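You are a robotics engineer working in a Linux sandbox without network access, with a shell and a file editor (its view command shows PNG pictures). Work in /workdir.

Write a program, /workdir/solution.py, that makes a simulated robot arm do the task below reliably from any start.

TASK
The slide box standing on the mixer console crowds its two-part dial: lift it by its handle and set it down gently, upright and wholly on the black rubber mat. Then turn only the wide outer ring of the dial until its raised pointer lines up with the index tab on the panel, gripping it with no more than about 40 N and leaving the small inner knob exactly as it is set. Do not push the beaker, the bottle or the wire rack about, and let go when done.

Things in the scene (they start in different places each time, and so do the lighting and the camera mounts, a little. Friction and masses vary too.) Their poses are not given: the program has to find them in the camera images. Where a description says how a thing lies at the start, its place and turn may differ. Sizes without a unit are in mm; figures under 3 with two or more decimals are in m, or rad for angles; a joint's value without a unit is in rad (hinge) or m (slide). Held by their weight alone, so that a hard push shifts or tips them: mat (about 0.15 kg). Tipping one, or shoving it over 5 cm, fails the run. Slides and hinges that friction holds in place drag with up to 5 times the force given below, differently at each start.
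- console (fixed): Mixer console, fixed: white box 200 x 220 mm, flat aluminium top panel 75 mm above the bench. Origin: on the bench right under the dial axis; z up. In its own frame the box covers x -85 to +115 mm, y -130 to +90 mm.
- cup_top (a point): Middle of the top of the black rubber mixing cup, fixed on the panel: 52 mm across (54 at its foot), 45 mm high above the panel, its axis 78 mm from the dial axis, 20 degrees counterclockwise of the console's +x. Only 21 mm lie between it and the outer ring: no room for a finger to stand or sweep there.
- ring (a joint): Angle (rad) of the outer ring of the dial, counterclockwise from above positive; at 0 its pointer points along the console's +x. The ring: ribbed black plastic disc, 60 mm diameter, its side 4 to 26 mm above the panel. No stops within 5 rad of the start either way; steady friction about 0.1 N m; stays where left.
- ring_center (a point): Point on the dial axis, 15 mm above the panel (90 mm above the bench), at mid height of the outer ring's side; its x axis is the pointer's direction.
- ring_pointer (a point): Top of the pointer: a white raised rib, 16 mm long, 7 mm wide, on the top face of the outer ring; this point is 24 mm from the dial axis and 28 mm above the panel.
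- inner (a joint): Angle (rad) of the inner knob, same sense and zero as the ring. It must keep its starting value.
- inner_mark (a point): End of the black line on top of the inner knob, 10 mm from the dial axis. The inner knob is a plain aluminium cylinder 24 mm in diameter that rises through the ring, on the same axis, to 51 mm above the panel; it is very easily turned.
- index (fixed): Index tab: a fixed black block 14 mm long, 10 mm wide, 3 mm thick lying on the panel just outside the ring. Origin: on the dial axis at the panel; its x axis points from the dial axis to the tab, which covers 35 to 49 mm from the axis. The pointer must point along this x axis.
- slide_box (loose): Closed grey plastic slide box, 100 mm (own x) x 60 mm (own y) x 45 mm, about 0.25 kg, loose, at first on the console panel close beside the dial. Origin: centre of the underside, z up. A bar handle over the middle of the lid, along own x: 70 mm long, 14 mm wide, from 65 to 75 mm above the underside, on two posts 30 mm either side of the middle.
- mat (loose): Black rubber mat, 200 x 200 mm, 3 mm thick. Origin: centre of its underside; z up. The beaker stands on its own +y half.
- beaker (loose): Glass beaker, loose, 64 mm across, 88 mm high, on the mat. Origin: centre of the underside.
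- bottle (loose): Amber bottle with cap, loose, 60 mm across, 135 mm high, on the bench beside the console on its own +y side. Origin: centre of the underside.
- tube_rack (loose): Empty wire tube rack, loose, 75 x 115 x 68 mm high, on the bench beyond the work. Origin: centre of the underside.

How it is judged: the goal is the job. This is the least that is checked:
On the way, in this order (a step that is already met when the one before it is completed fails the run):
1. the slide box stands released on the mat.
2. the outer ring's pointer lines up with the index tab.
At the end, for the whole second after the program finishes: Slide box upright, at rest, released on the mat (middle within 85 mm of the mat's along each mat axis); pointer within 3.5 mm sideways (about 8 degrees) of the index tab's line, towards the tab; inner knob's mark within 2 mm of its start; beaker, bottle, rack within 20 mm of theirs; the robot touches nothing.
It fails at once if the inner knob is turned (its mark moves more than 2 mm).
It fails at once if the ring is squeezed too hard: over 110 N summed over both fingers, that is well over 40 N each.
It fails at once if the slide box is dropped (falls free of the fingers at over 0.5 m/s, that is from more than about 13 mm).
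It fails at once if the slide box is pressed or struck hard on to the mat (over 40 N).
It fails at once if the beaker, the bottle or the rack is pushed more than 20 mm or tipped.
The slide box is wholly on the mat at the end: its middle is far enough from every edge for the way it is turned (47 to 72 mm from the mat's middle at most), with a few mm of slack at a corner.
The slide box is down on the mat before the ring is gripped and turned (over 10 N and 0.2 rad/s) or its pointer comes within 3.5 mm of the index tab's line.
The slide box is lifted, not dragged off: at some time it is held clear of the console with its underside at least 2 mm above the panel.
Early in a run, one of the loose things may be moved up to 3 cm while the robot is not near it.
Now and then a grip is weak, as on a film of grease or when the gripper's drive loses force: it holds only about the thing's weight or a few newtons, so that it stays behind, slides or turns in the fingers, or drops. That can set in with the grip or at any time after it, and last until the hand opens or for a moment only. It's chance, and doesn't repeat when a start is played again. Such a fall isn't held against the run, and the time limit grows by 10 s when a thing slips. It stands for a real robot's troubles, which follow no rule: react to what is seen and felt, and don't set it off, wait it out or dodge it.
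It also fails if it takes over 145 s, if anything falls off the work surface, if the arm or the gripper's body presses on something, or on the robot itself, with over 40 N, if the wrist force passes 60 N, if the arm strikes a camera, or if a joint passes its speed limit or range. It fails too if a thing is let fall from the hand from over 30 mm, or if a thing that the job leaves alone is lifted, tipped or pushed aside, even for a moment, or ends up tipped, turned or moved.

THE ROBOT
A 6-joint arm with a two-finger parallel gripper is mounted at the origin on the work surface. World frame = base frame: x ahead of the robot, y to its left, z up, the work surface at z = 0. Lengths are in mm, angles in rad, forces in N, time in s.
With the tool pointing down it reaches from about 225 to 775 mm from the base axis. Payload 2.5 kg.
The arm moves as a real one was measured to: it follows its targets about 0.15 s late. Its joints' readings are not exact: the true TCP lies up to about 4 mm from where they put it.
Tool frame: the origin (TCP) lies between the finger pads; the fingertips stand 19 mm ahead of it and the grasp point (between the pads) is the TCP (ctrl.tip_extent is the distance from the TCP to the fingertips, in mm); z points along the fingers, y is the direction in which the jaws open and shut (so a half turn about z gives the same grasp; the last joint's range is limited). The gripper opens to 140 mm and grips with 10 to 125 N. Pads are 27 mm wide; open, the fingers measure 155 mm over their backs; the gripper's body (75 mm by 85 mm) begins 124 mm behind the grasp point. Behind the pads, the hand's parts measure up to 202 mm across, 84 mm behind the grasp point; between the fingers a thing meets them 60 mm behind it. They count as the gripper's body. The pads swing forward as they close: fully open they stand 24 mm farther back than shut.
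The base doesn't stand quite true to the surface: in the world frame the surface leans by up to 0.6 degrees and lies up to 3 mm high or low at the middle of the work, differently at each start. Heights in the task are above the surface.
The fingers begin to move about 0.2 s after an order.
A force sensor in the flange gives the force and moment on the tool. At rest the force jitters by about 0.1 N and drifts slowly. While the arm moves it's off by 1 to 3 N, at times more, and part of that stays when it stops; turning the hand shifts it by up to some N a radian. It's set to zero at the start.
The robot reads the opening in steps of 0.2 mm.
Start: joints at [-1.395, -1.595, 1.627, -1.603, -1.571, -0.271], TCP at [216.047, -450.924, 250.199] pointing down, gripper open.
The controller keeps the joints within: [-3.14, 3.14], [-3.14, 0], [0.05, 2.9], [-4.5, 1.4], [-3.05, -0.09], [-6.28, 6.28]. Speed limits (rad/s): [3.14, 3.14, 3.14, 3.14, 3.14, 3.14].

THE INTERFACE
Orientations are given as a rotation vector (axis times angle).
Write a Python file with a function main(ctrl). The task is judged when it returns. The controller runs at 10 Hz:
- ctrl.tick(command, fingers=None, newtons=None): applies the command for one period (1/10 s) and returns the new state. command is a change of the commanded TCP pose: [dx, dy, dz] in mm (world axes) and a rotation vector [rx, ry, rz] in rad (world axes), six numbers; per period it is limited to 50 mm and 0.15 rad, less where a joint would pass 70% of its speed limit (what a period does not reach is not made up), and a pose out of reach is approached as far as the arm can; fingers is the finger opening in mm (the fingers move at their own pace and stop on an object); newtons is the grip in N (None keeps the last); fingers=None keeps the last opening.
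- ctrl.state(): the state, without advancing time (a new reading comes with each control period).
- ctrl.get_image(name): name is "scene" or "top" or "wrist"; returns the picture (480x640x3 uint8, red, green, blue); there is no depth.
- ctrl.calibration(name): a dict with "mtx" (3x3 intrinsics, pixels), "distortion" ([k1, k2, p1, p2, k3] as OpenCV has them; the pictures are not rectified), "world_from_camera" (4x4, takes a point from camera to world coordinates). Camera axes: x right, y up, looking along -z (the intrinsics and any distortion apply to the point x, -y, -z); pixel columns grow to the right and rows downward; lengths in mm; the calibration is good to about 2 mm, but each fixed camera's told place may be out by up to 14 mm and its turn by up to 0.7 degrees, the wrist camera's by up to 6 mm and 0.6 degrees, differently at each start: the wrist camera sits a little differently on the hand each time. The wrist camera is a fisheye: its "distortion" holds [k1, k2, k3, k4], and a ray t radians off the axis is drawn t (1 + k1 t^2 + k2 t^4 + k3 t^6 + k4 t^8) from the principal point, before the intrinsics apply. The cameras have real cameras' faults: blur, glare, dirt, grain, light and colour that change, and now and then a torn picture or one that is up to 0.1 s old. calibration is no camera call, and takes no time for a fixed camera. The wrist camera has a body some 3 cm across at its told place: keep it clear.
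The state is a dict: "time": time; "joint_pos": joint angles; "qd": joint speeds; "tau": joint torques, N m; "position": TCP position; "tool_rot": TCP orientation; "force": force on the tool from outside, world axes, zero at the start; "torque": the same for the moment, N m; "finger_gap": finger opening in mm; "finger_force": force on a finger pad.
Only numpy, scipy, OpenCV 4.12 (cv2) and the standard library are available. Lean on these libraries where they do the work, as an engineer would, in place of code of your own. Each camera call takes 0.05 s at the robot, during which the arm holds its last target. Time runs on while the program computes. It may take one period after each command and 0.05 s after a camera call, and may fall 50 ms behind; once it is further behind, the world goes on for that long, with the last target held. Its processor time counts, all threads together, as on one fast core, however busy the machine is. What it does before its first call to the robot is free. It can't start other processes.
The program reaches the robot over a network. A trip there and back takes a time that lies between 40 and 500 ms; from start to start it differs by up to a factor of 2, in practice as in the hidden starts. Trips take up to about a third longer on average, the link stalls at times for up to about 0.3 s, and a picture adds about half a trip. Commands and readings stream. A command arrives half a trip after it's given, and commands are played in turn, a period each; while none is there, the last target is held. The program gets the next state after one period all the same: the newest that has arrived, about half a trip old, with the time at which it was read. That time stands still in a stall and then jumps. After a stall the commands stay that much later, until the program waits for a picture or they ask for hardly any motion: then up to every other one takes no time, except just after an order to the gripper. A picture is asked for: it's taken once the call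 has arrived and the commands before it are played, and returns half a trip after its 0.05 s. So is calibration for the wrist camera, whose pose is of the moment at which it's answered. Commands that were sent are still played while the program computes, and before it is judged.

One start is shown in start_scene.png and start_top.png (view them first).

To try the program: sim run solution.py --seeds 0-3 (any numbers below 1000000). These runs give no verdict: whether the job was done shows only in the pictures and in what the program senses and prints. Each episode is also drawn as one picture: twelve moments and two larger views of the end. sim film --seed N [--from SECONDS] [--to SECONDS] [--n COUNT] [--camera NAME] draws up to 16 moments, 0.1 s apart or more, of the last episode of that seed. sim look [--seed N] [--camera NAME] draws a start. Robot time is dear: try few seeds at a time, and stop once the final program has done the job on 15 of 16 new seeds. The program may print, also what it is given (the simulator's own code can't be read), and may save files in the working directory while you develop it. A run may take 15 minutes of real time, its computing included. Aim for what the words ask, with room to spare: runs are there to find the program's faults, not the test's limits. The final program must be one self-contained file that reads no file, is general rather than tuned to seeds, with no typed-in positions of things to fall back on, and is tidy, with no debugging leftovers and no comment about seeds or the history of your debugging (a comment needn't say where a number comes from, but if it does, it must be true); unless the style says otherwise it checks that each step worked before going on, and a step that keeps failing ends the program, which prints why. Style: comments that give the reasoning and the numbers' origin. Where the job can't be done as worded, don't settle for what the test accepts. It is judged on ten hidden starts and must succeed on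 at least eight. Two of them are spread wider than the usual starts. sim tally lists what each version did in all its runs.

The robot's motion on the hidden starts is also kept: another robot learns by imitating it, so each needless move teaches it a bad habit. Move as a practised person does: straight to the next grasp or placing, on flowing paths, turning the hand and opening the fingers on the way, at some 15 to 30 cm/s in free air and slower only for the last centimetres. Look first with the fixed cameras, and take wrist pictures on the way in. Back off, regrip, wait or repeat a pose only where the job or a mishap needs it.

View /workdir/start_scene.png

View /workdir/start_top.png

```bash
cd /workdir; ls -la; sim --help; sim run --help; sim look --help; sim film --help; nproc; python3 -V
```

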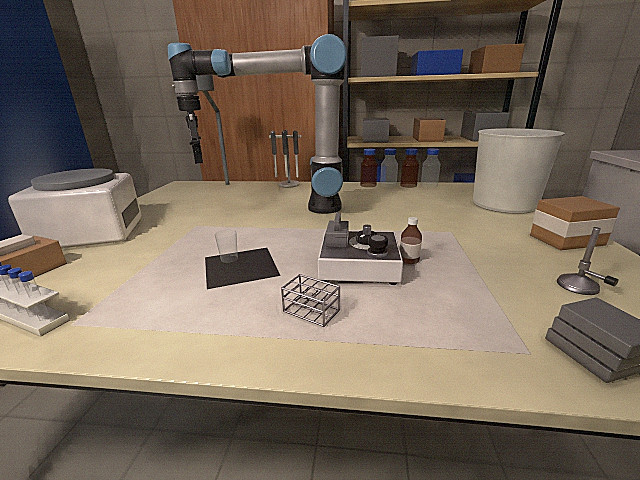

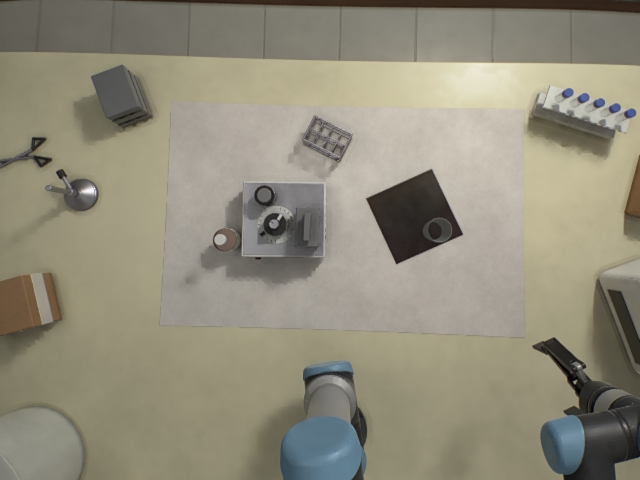

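```text
total 896
drwxr-xr-x  3 agent agent   4096 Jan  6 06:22 .
drwxr-xr-x 23 root  root    4096 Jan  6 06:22 ..
drwxr-xr-x  2 agent agent   4096 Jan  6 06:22 pics
-rw-r--r--  1 agent agent 607751 Jan  1  1970 start_scene.png
-rw-r--r--  1 agent agent 294008 Jan  1  1970 start_top.png
usage: sim [-h] {run,look,film,tally} ...

positional arguments:
  {run,look,film,tally}

options:
  -h, --help            show this help message and exit
usage: sim run [-h] [--seeds SEEDS] [--film] program

positional arguments:
  program

options:
  -h, --help     show this help message and exit
  --seeds SEEDS
  --film
usage: sim look [-h] [--seed SEED] [--camera CAMERA]

options:
  -h, --help       show this help message and exit
  --seed SEED
  --camera CAMERA
usage: sim film [-h] [--seed SEED] [--from START] [--to STOP] [--n N]
                [--camera CAMERA]

options:
  -h, --help       show this help message and exit
  --seed SEED
  --from START
  --to STOP
  --n N
  --camera CAMERA
4
Python 3.13.15
```

```bash
cd /workdir; for s in 0 1 2 3 4 5 6 7 8 9 10 11; do sim look --seed $s --camera top; done; sim look --seed 0 --camera wrist; ls pics; sim tally
```

```text
picture: /workdir/pics/look_1.png
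picture: /workdir/pics/look_2.png
picture: /workdir/pics/look_3.png
picture: /workdir/pics/look_4.png
picture: /workdir/pics/look_5.png
picture: /workdir/pics/look_6.png
picture: /workdir/pics/look_7.png
picture: /workdir/pics/look_8.png
picture: /workdir/pics/look_9.png
picture: /workdir/pics/look_10.png
picture: /workdir/pics/look_11.png
picture: /workdir/pics/look_12.png
picture: /workdir/pics/look_13.png
look_1.png
look_10.png
look_11.png
look_12.png
look_13.png
look_2.png
look_3.png
look_4.png
look_5.png
look_6.png
look_7.png
look_8.png
look_9.png
no runs yet
```

```bash
cd /workdir; cat > mont.py <<'E'
import cv2,numpy as np,sys
def mont(ims,cols,out):
    while len(ims)%cols: ims.append(np.zeros_like(ims[0]))
    cv2.imwrite(out,np.vstack([np.hstack(ims[i:i+cols]) for i in range(0,len(ims),cols)]))
E
python3 -c "
from mont import *
ims=[cv2.imread(f'pics/look_{i}.png') for i in range(1,13)]
print(ims[0].shape)
mont(ims,3,'m.png')"
```

View /workdir/m.png

View /workdir/pics/look_13.png

```text
(480, 640, 3)
```

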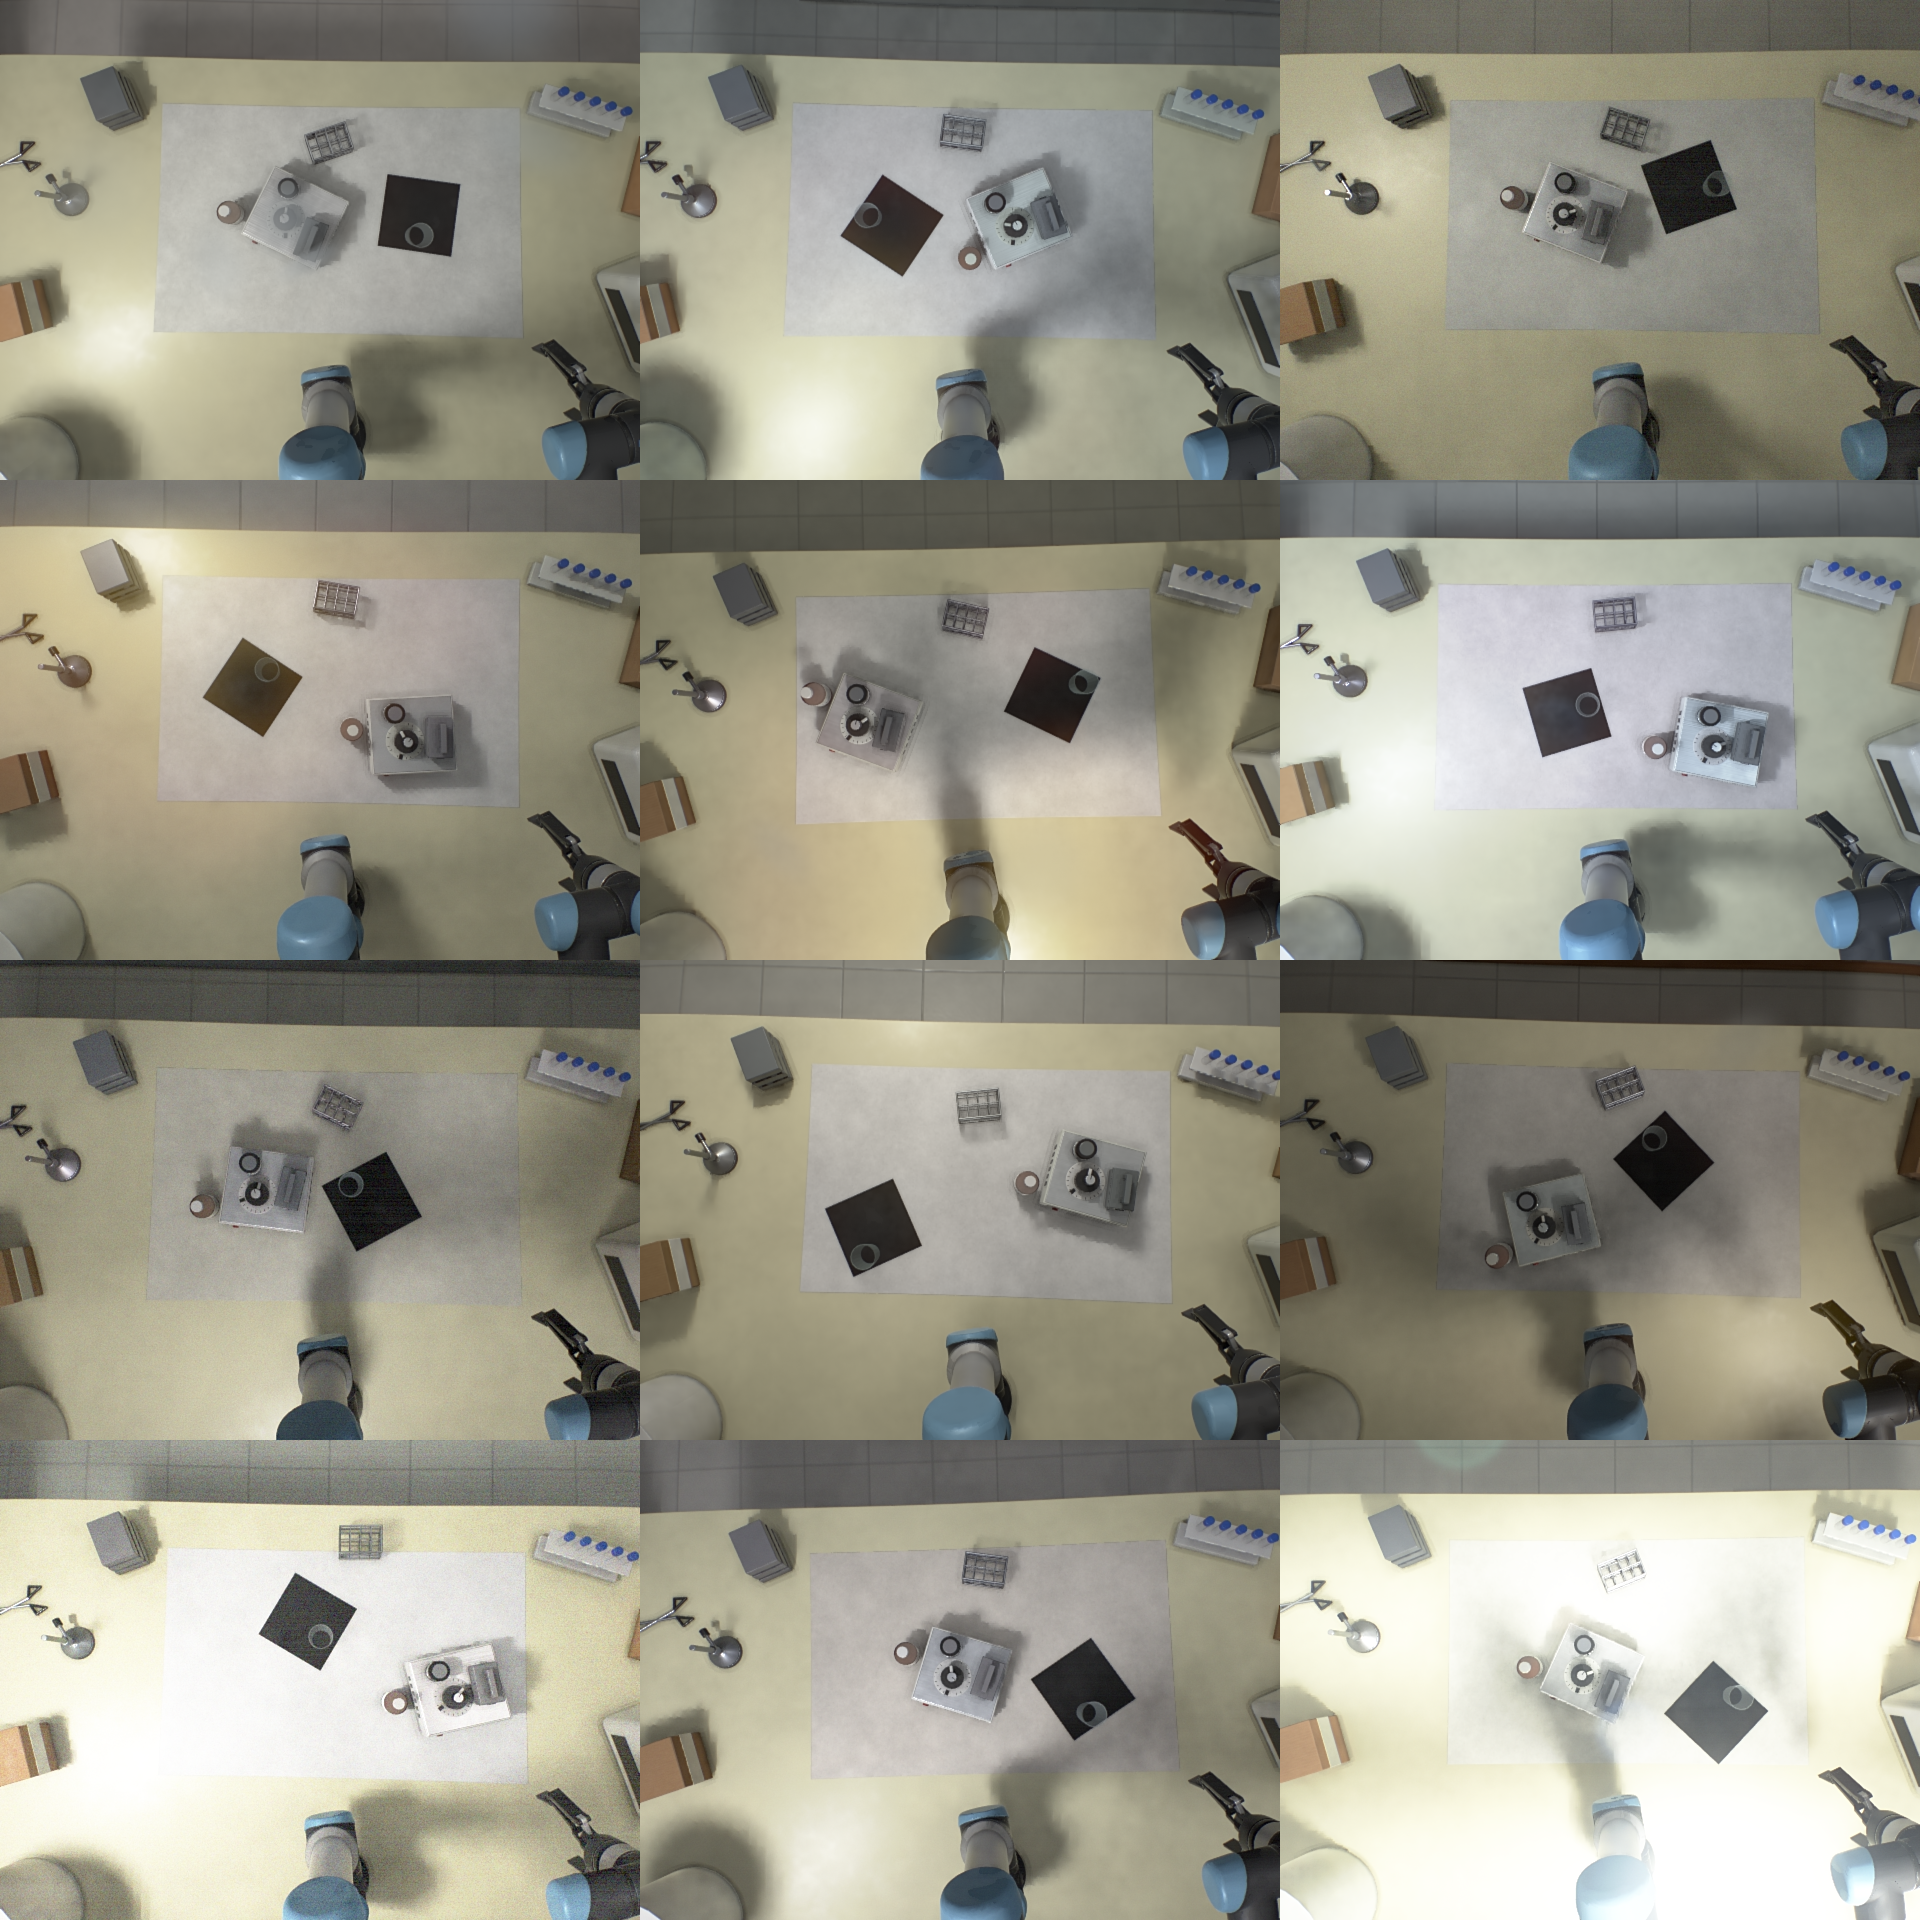

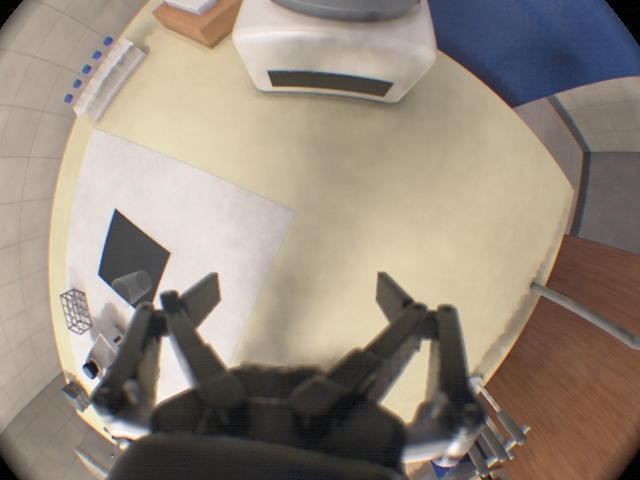

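```bash
cd /workdir; mkdir -p d; cat > probe0.py <<'E'
import numpy as np, pickle, time, os
def main(ctrl):
    out={}
    print(ctrl.state(), ctrl.tip_extent, [a for a in dir(ctrl) if not a.startswith('_')])
    for n in ('top','scene','wrist'):
        out[n]=(ctrl.get_image(n),ctrl.calibration(n)); print(n,ctrl.state()['time'],out[n][1])
    out['state']=ctrl.state()
    pickle.dump(out,open('d/p0_%d.pkl'%(time.time()*1000),'wb'))
E
sim run probe0.py --seeds 0-1; ls d
python3 -c "
from mont import *
c=[(295,215),(380,220),(295,212),(412,255),(230,242),(438,258),(265,228),(452,218),(270,260),(458,250),(325,235),(310,232)]
ims=[cv2.resize(cv2.imread(f'pics/look_{i+1}.png')[y-75:y+75,x-75:x+75],None,fx=3.2,fy=3.2,interpolation=cv2.INTER_CUBIC) for i,(x,y) in enumerate(c)]
mont(ims,4,'m.png')"
```

View /workdir/m.png

```text
seed 0: ran (3.31 s)
  peaks (forces smoothed over 0.04 s; joint_speed as a share of its limit): {'wrist_N': 0.02, 'joint_speed': 0.0}
  printed:
    {'time': 0.0, 'joint_pos': array([-1.3953  , -1.5945  ,  1.627212, -1.6035  , -1.5708  , -0.271308]), 'qd': array([ 4.63199963e-04, -4.57061395e-04, -1.14042771e-03, -1.82766275e-04,
           -1.15709043e-03,  7.96595323e-05]), 'tau': array([-8.77658498e-02, -2.22408473e+01, -2.37104796e+01, -2.66014136e+00,
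           -9.05462080e-03,  8.04444510e-03]), 'position': array([ 216.04641888, -450.91955732,  250.19295962]), 'tool_rot': array([-2.65839114e+00,  1.67407818e+00,  1.30658191e-05]), 'force': array([0., 0., 0.]), 'torque': array([-7.05816934e-05, -9.93106976e-04,  6.00740738e-04]), 'finger_force': 0.0, 'finger_gap': 140.06} 19.0 ['IKError', 'calibration', 'get_image', 'state', 'tick', 'tip_extent']
    top 0.3833 {'mtx': array([[479.2,   0. , 321.4],
           [  0. , 479.2, 210.7],
           [  0. ,   0. ,   1. ]]), 'distortion': array([ 0.16, -0.22,  0.  ,  0.  ,  0.  ]), 'world_from_camera': array([[ 5.42025161e-03,  9.97961951e-01, -6.35811756e-02,
             4.97981758e+02],
           [-9.99960352e-01,  4.95992994e-03, -7.39551206e-03,
             3.81406876e+01],
           [-7.06508146e-03,  6.36187403e-02,  9.97949268e-01,
             1.32732083e+03],
           [ 0.00000000e+00,  0.00000000e+00,  0.00000000e+00,
             1.00000000e+00]])}
    scene 0.95 {'mtx': array([[328.8,   0. , 319.5],
           [  0. , 328.8, 239.5],
           [  0. ,   0. ,   1. ]]), 'distortion': array([-0.0076,  0.0103,  0.    ,  0.    ,  0.    ]), 'world_from_camera': array([[-9.67975656e-02, -4.01898384e-01,  9.10553634e-01,
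             1.41548822e+03],
           [ 9.95127941e-01, -5.62904689e-02,  8.09429680e-02,
             1.16700022e+02],
           [ 1.87246429e-02,  9.13952445e-01,  4.05389092e-01,
             4.81507662e+02],
           [ 0.00000000e+00,  0.00000000e+00,  0.00000000e+00,
             1.00000000e+00]])}
    wrist 1.8417 {'mtx': array([[246.16 ,   0.   , 312.924],
           [  0.   , 246.184, 252.576],
           [  0.   ,   0.   ,   1.   ]]), 'distortion': array([-0.02315,  0.0018 , -0.00017, -0.00064]), 'world_from_camera': array([[-9.01917269e-01,  4.22418043e-01,  9.00457428e-02,
             2.31553843e+02],
           [-4.31908824e-01, -8.82139867e-01, -1.87840422e-01,
            -5.19606584e+02],
           [ 8.57560500e-05, -2.08308071e-01,  9.78063260e-01,
             4.54133382e+02],
           [ 0.00000000e+00,  0.00000000e+00,  0.00000000e+00,
             1.00000000e+00]])}
seed 1: ran (3.12 s)
  peaks (forces smoothed over 0.04 s; joint_speed as a share of its limit): {'wrist_N': 0.03, 'joint_speed': 0.0}
  printed:
    {'time': 0.0, 'joint_pos': array([-1.3953  , -1.5945  ,  1.6272  , -1.6035  , -1.5708  , -0.271296]), 'qd': array([ 0.00014849,  0.00027721, -0.00166188,  0.00035427,  0.0006007 ,
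            0.00083885]), 'tau': array([ 1.97657779e-01, -2.24643410e+01, -2.36880419e+01, -2.64844824e+00,
            3.04920534e-02,  1.84612961e-02]), 'position': array([ 216.04712639, -450.92354729,  250.1988611 ]), 'tool_rot': array([ 2.65837983e+00, -1.67409333e+00, -3.90703482e-07]), 'force': array([0., 0., 0.]), 'torque': array([0.01151067, 0.00767334, 0.00433735]), 'finger_force': 0.0, 'finger_gap': 140.06} 19.0 ['IKError', 'calibration', 'get_image', 'state', 'tick', 'tip_extent']
    top 0.3583 {'mtx': array([[479.2,   0. , 321.4],
           [  0. , 479.2, 210.7],
           [  0. ,   0. ,   1. ]]), 'distortion': array([ 0.16, -0.22,  0.  ,  0.  ,  0.  ]), 'world_from_camera': array([[ 1.47929135e-02,  9.98158517e-01, -5.88280961e-02,
             4.97981189e+02],
           [-9.99720144e-01,  1.58510270e-02,  1.75607247e-02,
             6.99361253e+01],
           [ 1.84608727e-02,  5.85518584e-02,  9.98113659e-01,
             1.30074737e+03],
           [ 0.00000000e+00,  0.00000000e+00,  0.00000000e+00,
             1.00000000e+00]])}
    scene 0.8583 {'mtx': array([[328.8,   0. , 319.5],
           [  0. , 328.8, 239.5],
           [  0. ,   0. ,   1. ]]), 'distortion': array([-0.0076,  0.0103,  0.    ,  0.    ,  0.    ]), 'world_from_camera': array([[-1.20733253e-01, -4.26192052e-01,  8.96539914e-01,
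             1.40688854e+03],
           [ 9.92574740e-01, -3.83692431e-02,  1.15426106e-01,
             1.42720731e+02],
           [-1.47941312e-02,  9.03818641e-01,  4.27659909e-01,
             4.64314196e+02],
           [ 0.00000000e+00,  0.00000000e+00,  0.00000000e+00,
             1.00000000e+00]])}
    wrist 1.6667 {'mtx': array([[246.16 ,   0.   , 312.924],
           [  0.   , 246.184, 252.576],
           [  0.   ,   0.   ,   1.   ]]), 'distortion': array([-0.02315,  0.0018 , -0.00017, -0.00064]), 'world_from_camera': array([[-9.01917283e-01,  4.22418015e-01,  9.00457408e-02,
             2.31558931e+02],
           [-4.31908795e-01, -8.82139886e-01, -1.87840394e-01,
            -5.19604698e+02],
           [ 8.57732852e-05, -2.08308045e-01,  9.78063265e-01,
             4.54134875e+02],
           [ 0.00000000e+00,  0.00000000e+00,  0.00000000e+00,
             1.00000000e+00]])}
2 run
p0_1799216745219.pkl
p0_1799216747148.pkl
```

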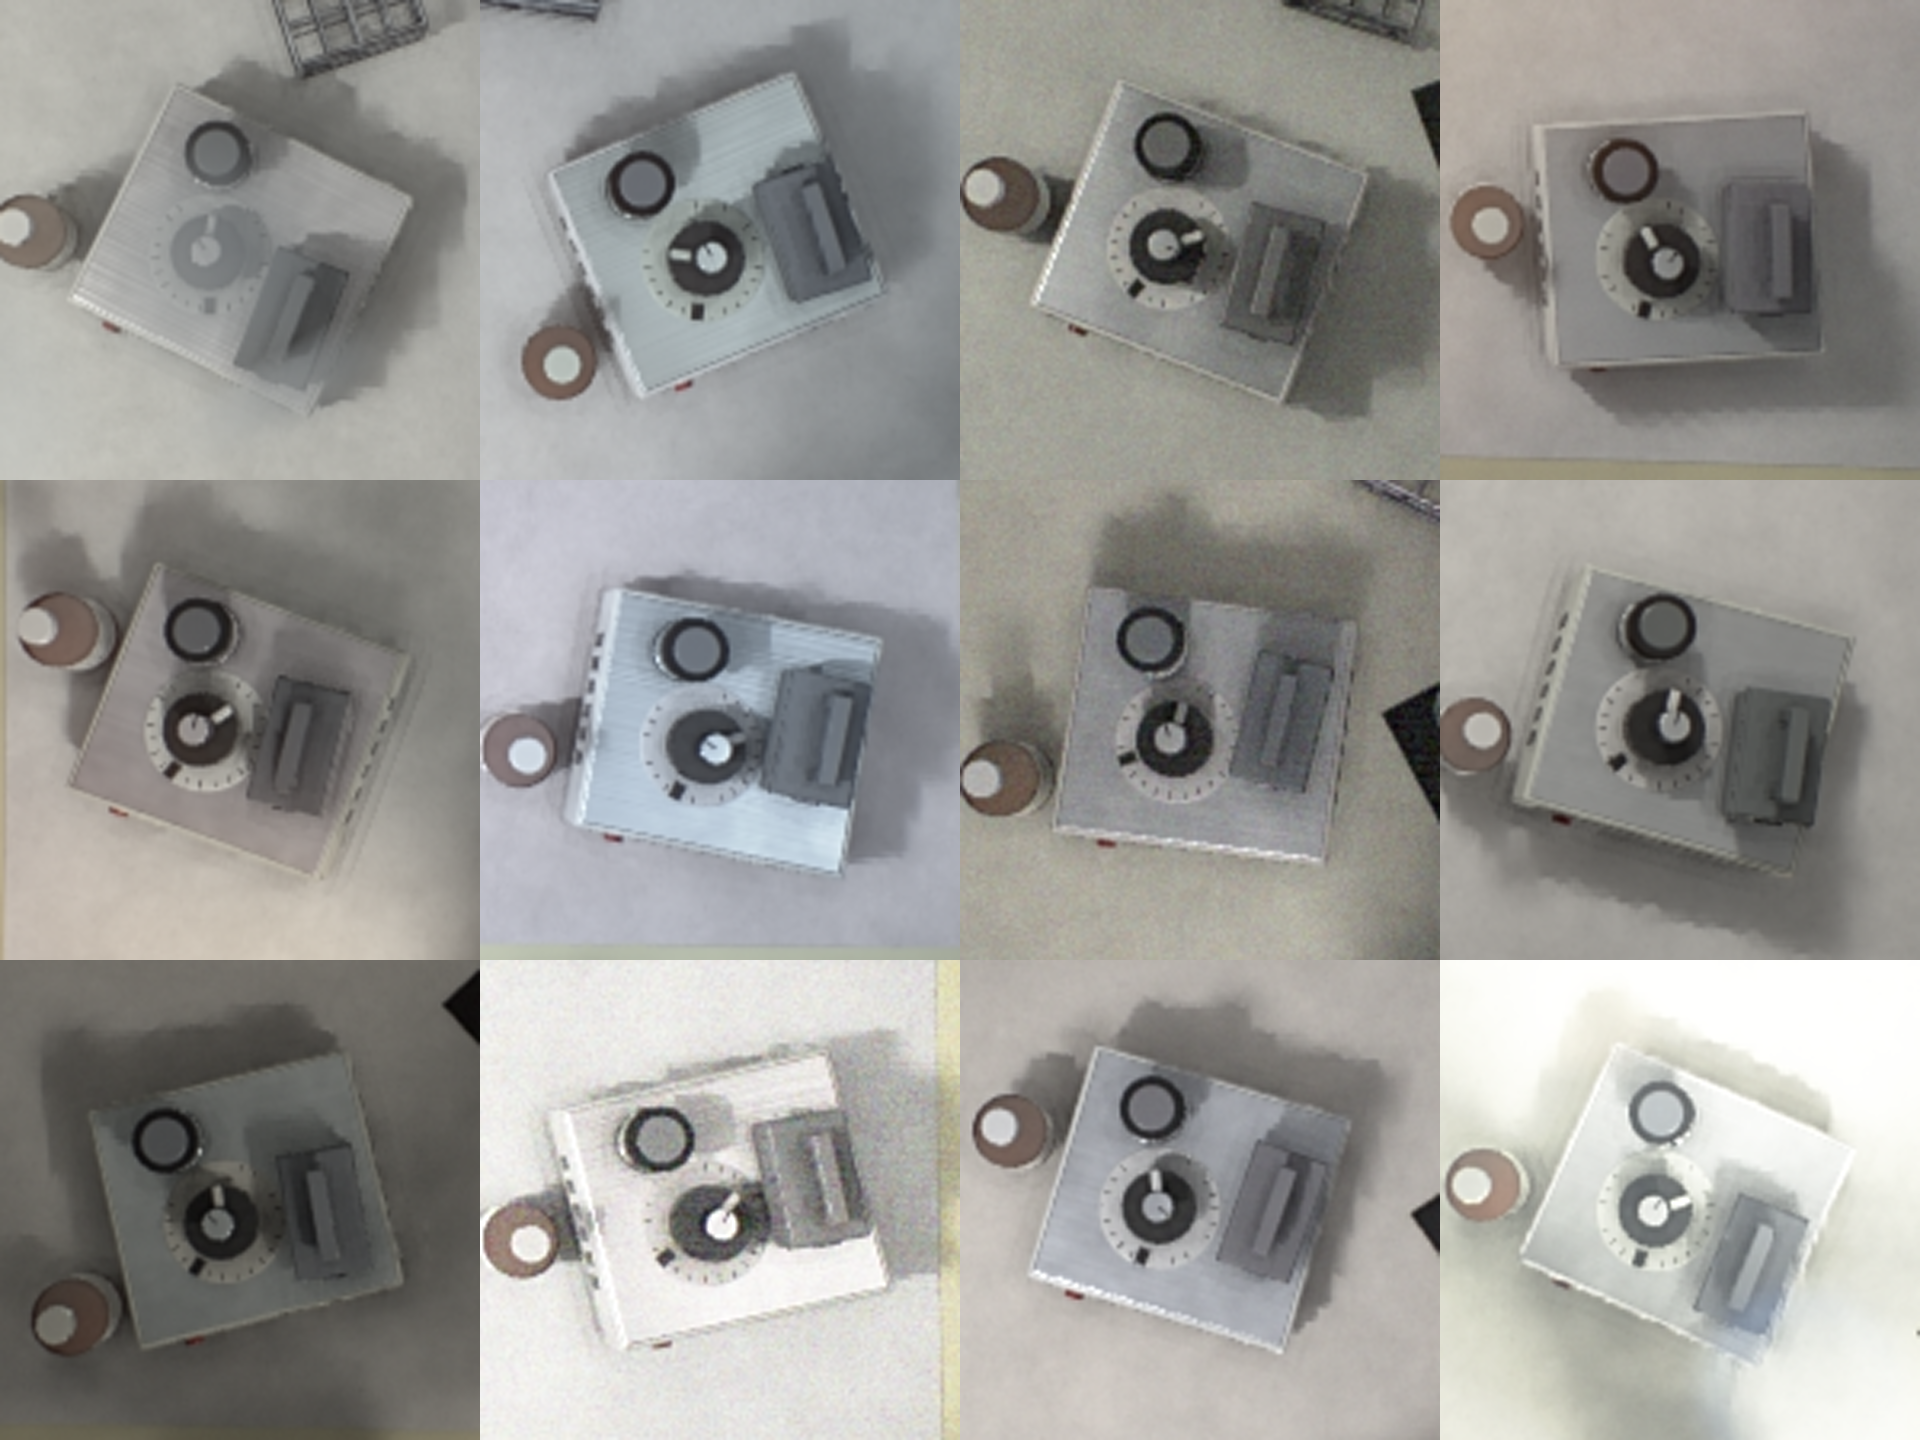

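```bash
cd /workdir; mkdir -p looks; for i in $(seq 1 12); do cp pics/look_$i.png looks/top_$((i-1)).png; done
for s in $(seq 12 59); do p=$(sim look --seed $s --camera top | awk '{print $2}'); cp $p looks/top_$s.png; done
cat > v0.py <<'E'
import numpy as np, cv2
from scipy.spatial.transform import Rotation as Rot
from scipy.optimize import least_squares
cv2.setNumThreads(1)
def rot2(a): return np.array([[np.cos(a),-np.sin(a)],[np.sin(a),np.cos(a)]])
def unit(a): return np.stack([np.cos(a),np.sin(a)],-1)
class View:
    def __init__(s,img,cal,fisheye=False,pose=None):
        s.img=img; s.K=np.array(cal['mtx']); s.D=np.array(cal['distortion']); s.fisheye=fisheye
        s.T=np.array(cal['world_from_camera'] if pose is None else pose)
        s.gray=cv2.cvtColor(img,cv2.COLOR_RGB2GRAY).astype(np.float32)
    def project(s,P):
        q=((P-s.T[:3,3])@s.T[:3,:3])*[1,-1,-1]
        r=np.hypot(q[...,0],q[...,1])+1e-9
        if s.fisheye:
            t=np.arctan2(r,q[...,2]); t2=t*t; k=s.D
            f=t*(1+t2*(k[0]+t2*(k[1]+t2*(k[2]+t2*k[3]))))/r
        else:
            r2=np.minimum((r/q[...,2])**2,0.9); f=(1+r2*(s.D[0]+r2*(s.D[1]+r2*s.D[4])))/q[...,2]
        return q[...,:2]*f[...,None]*[s.K[0,0],s.K[1,1]]+s.K[:2,2]
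    def plan(s,xs,ys,z,src=None):
        X,Y=np.meshgrid(xs,ys); uv=s.project(np.stack([X,Y,np.full_like(X,z)],-1)).astype(np.float32)
        return cv2.remap(s.gray if src is None else src,uv,None,cv2.INTER_LINEAR,borderMode=cv2.BORDER_REPLICATE)
def edges(plan):
    L=cv2.GaussianBlur(np.log(plan+25),(0,0),0.8)
    gx=cv2.Sobel(L,cv2.CV_32F,1,0)/8; gy=cv2.Sobel(L,cv2.CV_32F,0,1)/8
    m=np.hypot(gx,gy); m+=0.01+2*np.median(m)
    return gx/m,gy/m
def circ(g,r,step):
    n=int(r/step)+3; X,Y=np.meshgrid(*[np.arange(-n,n+1)*step]*2); d=np.hypot(X,Y)+1e-6
    w=np.exp(-0.5*((d-r)/(0.6*step))**2); w/=w.sum()
    return cv2.filter2D(g[0],-1,w*X/d)+cv2.filter2D(g[1],-1,w*Y/d)
def find_console(v):
    st=2.5; xs=np.arange(150,900,st); ys=np.arange(-650,650,st)
    g=edges(v.plan(xs,ys,120.)); cup=circ(g,26,st)-circ(g,19,st); knob=-circ(g,12,st)
    g=edges(v.plan(xs,ys,101.)); ring=circ(g,30,st)
    dial=ring+0.7*knob
    best=[]
    for a in np.radians(np.arange(0,360,3)):
        d=78*unit(a)/st
        sc=dial+cv2.warpAffine(cup,np.float32([[1,0,-d[0]],[0,1,-d[1]]]),cup.shape[::-1])
        _,m,_,l=cv2.minMaxLoc(sc); best.append((m,xs[l[0]],ys[l[1]],a-np.radians(20)))
    best.sort(reverse=True)
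    sec=next((b for b in best if np.hypot(b[1]-best[0][1],b[2]-best[0][2])>20),(0,))
    return best[0],sec[0]
E
cat > t0.py <<'E'
from v0 import *; from mont import mont
import pickle,glob,time
cal=pickle.load(open(sorted(glob.glob('d/p0*'))[0],'rb'))['top'][1]
ims=[]
for i in range(60):
    im=cv2.imread(f'looks/top_{i}.png'); v=View(im[...,::-1].copy(),cal); t=time.time()
    b,s=find_console(v); print(i,np.round(b[:3],2),round((np.degrees(b[3])+180)%360-180),round(s,2),round(time.time()-t,2))
    P=np.array([[-85,-130],[115,-130],[115,90],[-85,90]])@rot2(b[3]).T+b[1:3]
    cv2.polylines(im,[v.project(np.c_[P,[75]*4]).astype(np.int32)],True,(0,0,255))
    ims.append(im[90:350,140:560])
mont(ims[12:36],4,'m.png');mont(ims[36:],4,'m2.png')
E
python3 t0.py
```

View /workdir/m.png

View /workdir/m2.png

```text
0 [  2.34 547.5  142.5 ] -26 1.72 0.58
1 [  3.06 535.   -90.  ] 25 2.07 0.53
2 [  2.97 560.   142.5 ] -20 2.05 0.5
3 [   2.83  445.   -162.5 ] 4 2.04 0.51
4 [  2.85 480.   305.  ] -20 1.88 0.53
5 [   2.81  435.   -230.  ] -11 1.93 0.51
6 [  3.06 510.   207.5 ] -5 2.04 0.5
7 [   3.09  550.   -265.  ] -14 2.11 0.5
8 [  2.88 425.   190.  ] 13 1.97 0.57
9 [   2.98  457.5  -282.5 ] 13 2.1 0.73
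10 [  2.91 502.5   70.  ] -14 1.93 0.54
11 [  2.78 505.    97.5 ] -23 2.05 0.49
12 [   2.88  440.   -160.  ] -14 1.96 0.53
13 [   2.93  525.   -282.5 ] -11 1.93 0.47
14 [   2.97  490.   -152.5 ] 22 2.06 0.7
15 [  2.82 495.   137.5 ] -20 1.95 0.63
16 [   2.83  445.   -137.5 ] -5 1.93 0.55
17 [  2.86 592.5  217.5 ] -11 2.04 0.55
18 [   3.12  540.   -157.5 ] -20 2.06 0.56
19 [   2.7  507.5 -130. ] -20 1.77 0.52
20 [   2.75  555.   -165.  ] 1 1.87 0.51
21 [  2.8 580.  187.5] -23 2.02 0.53
22 [   3.   627.5 -120. ] 10 2.06 0.48
23 [  2.85 537.5  125.  ] -20 1.99 0.48
24 [   2.95  487.5  -132.5 ] 1 2.0 0.5
25 [  2.77 527.5   67.5 ] -5 1.95 0.53
26 [  2.91 567.5  252.5 ] 10 2.09 0.48
27 [   2.8  565.  -242.5] -5 2.02 0.49
28 [  2.71 462.5  212.5 ] -23 1.97 0.49
29 [  2.92 492.5  302.5 ] -11 1.97 0.64
30 [  2.93 465.    82.5 ] 7 2.01 0.49
31 [   2.96  522.5  -212.5 ] 1 1.96 0.49
32 [   2.97  587.5  -187.5 ] -5 2.1 0.47
33 [   3.12  555.   -167.5 ] -14 2.07 0.54
34 [  2.53 427.5  167.5 ] 7 1.98 0.49
35 [   3.07  402.5  -197.5 ] 25 2.09 0.49
36 [  3.07 400.   297.5 ] -5 2.08 0.54
37 [   3.04  467.5  -242.5 ] 13 2.1 0.57
38 [  2.74 430.   205.  ] 7 1.99 0.47
39 [   2.82  410.   -172.5 ] -8 1.95 0.58
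40 [   3.07  492.5  -245.  ] -20 1.91 0.47
41 [  2.75 457.5  232.5 ] 19 2.14 0.51
42 [  2.72 525.   132.5 ] 10 1.91 0.49
43 [  2.9 455.  135. ] 19 1.94 0.45
44 [  3.07 457.5  107.5 ] 25 2.02 0.47
45 [  2.97 547.5  305.  ] 16 2.01 0.48
46 [  2.93 542.5  237.5 ] 7 1.97 0.61
47 [  2.85 520.   252.5 ] -20 1.91 0.5
48 [  2.96 515.    92.5 ] 10 2.03 0.49
49 [  2.72 570.   197.5 ] 7 2.02 0.51
50 [  2.82 592.5   87.5 ] 25 1.78 0.51
51 [   3.08  542.5  -295.  ] -11 2.16 0.48
52 [   2.89  480.   -125.  ] -26 1.96 0.48
53 [   2.45  557.5  -292.5 ] 25 1.65 0.49
54 [   3.18  392.5  -325.  ] 7 2.07 0.47
55 [   2.93  547.5  -235.  ] -14 2.05 0.46
56 [  2.96 460.   162.5 ] 13 1.91 0.47
57 [  3.02 467.5  237.5 ] -11 2.01 0.48
58 [   3.04  467.5  -210.  ] -14 1.96 0.48
59 [   2.98  605.   -185.  ] -5 2.03 0.48
```

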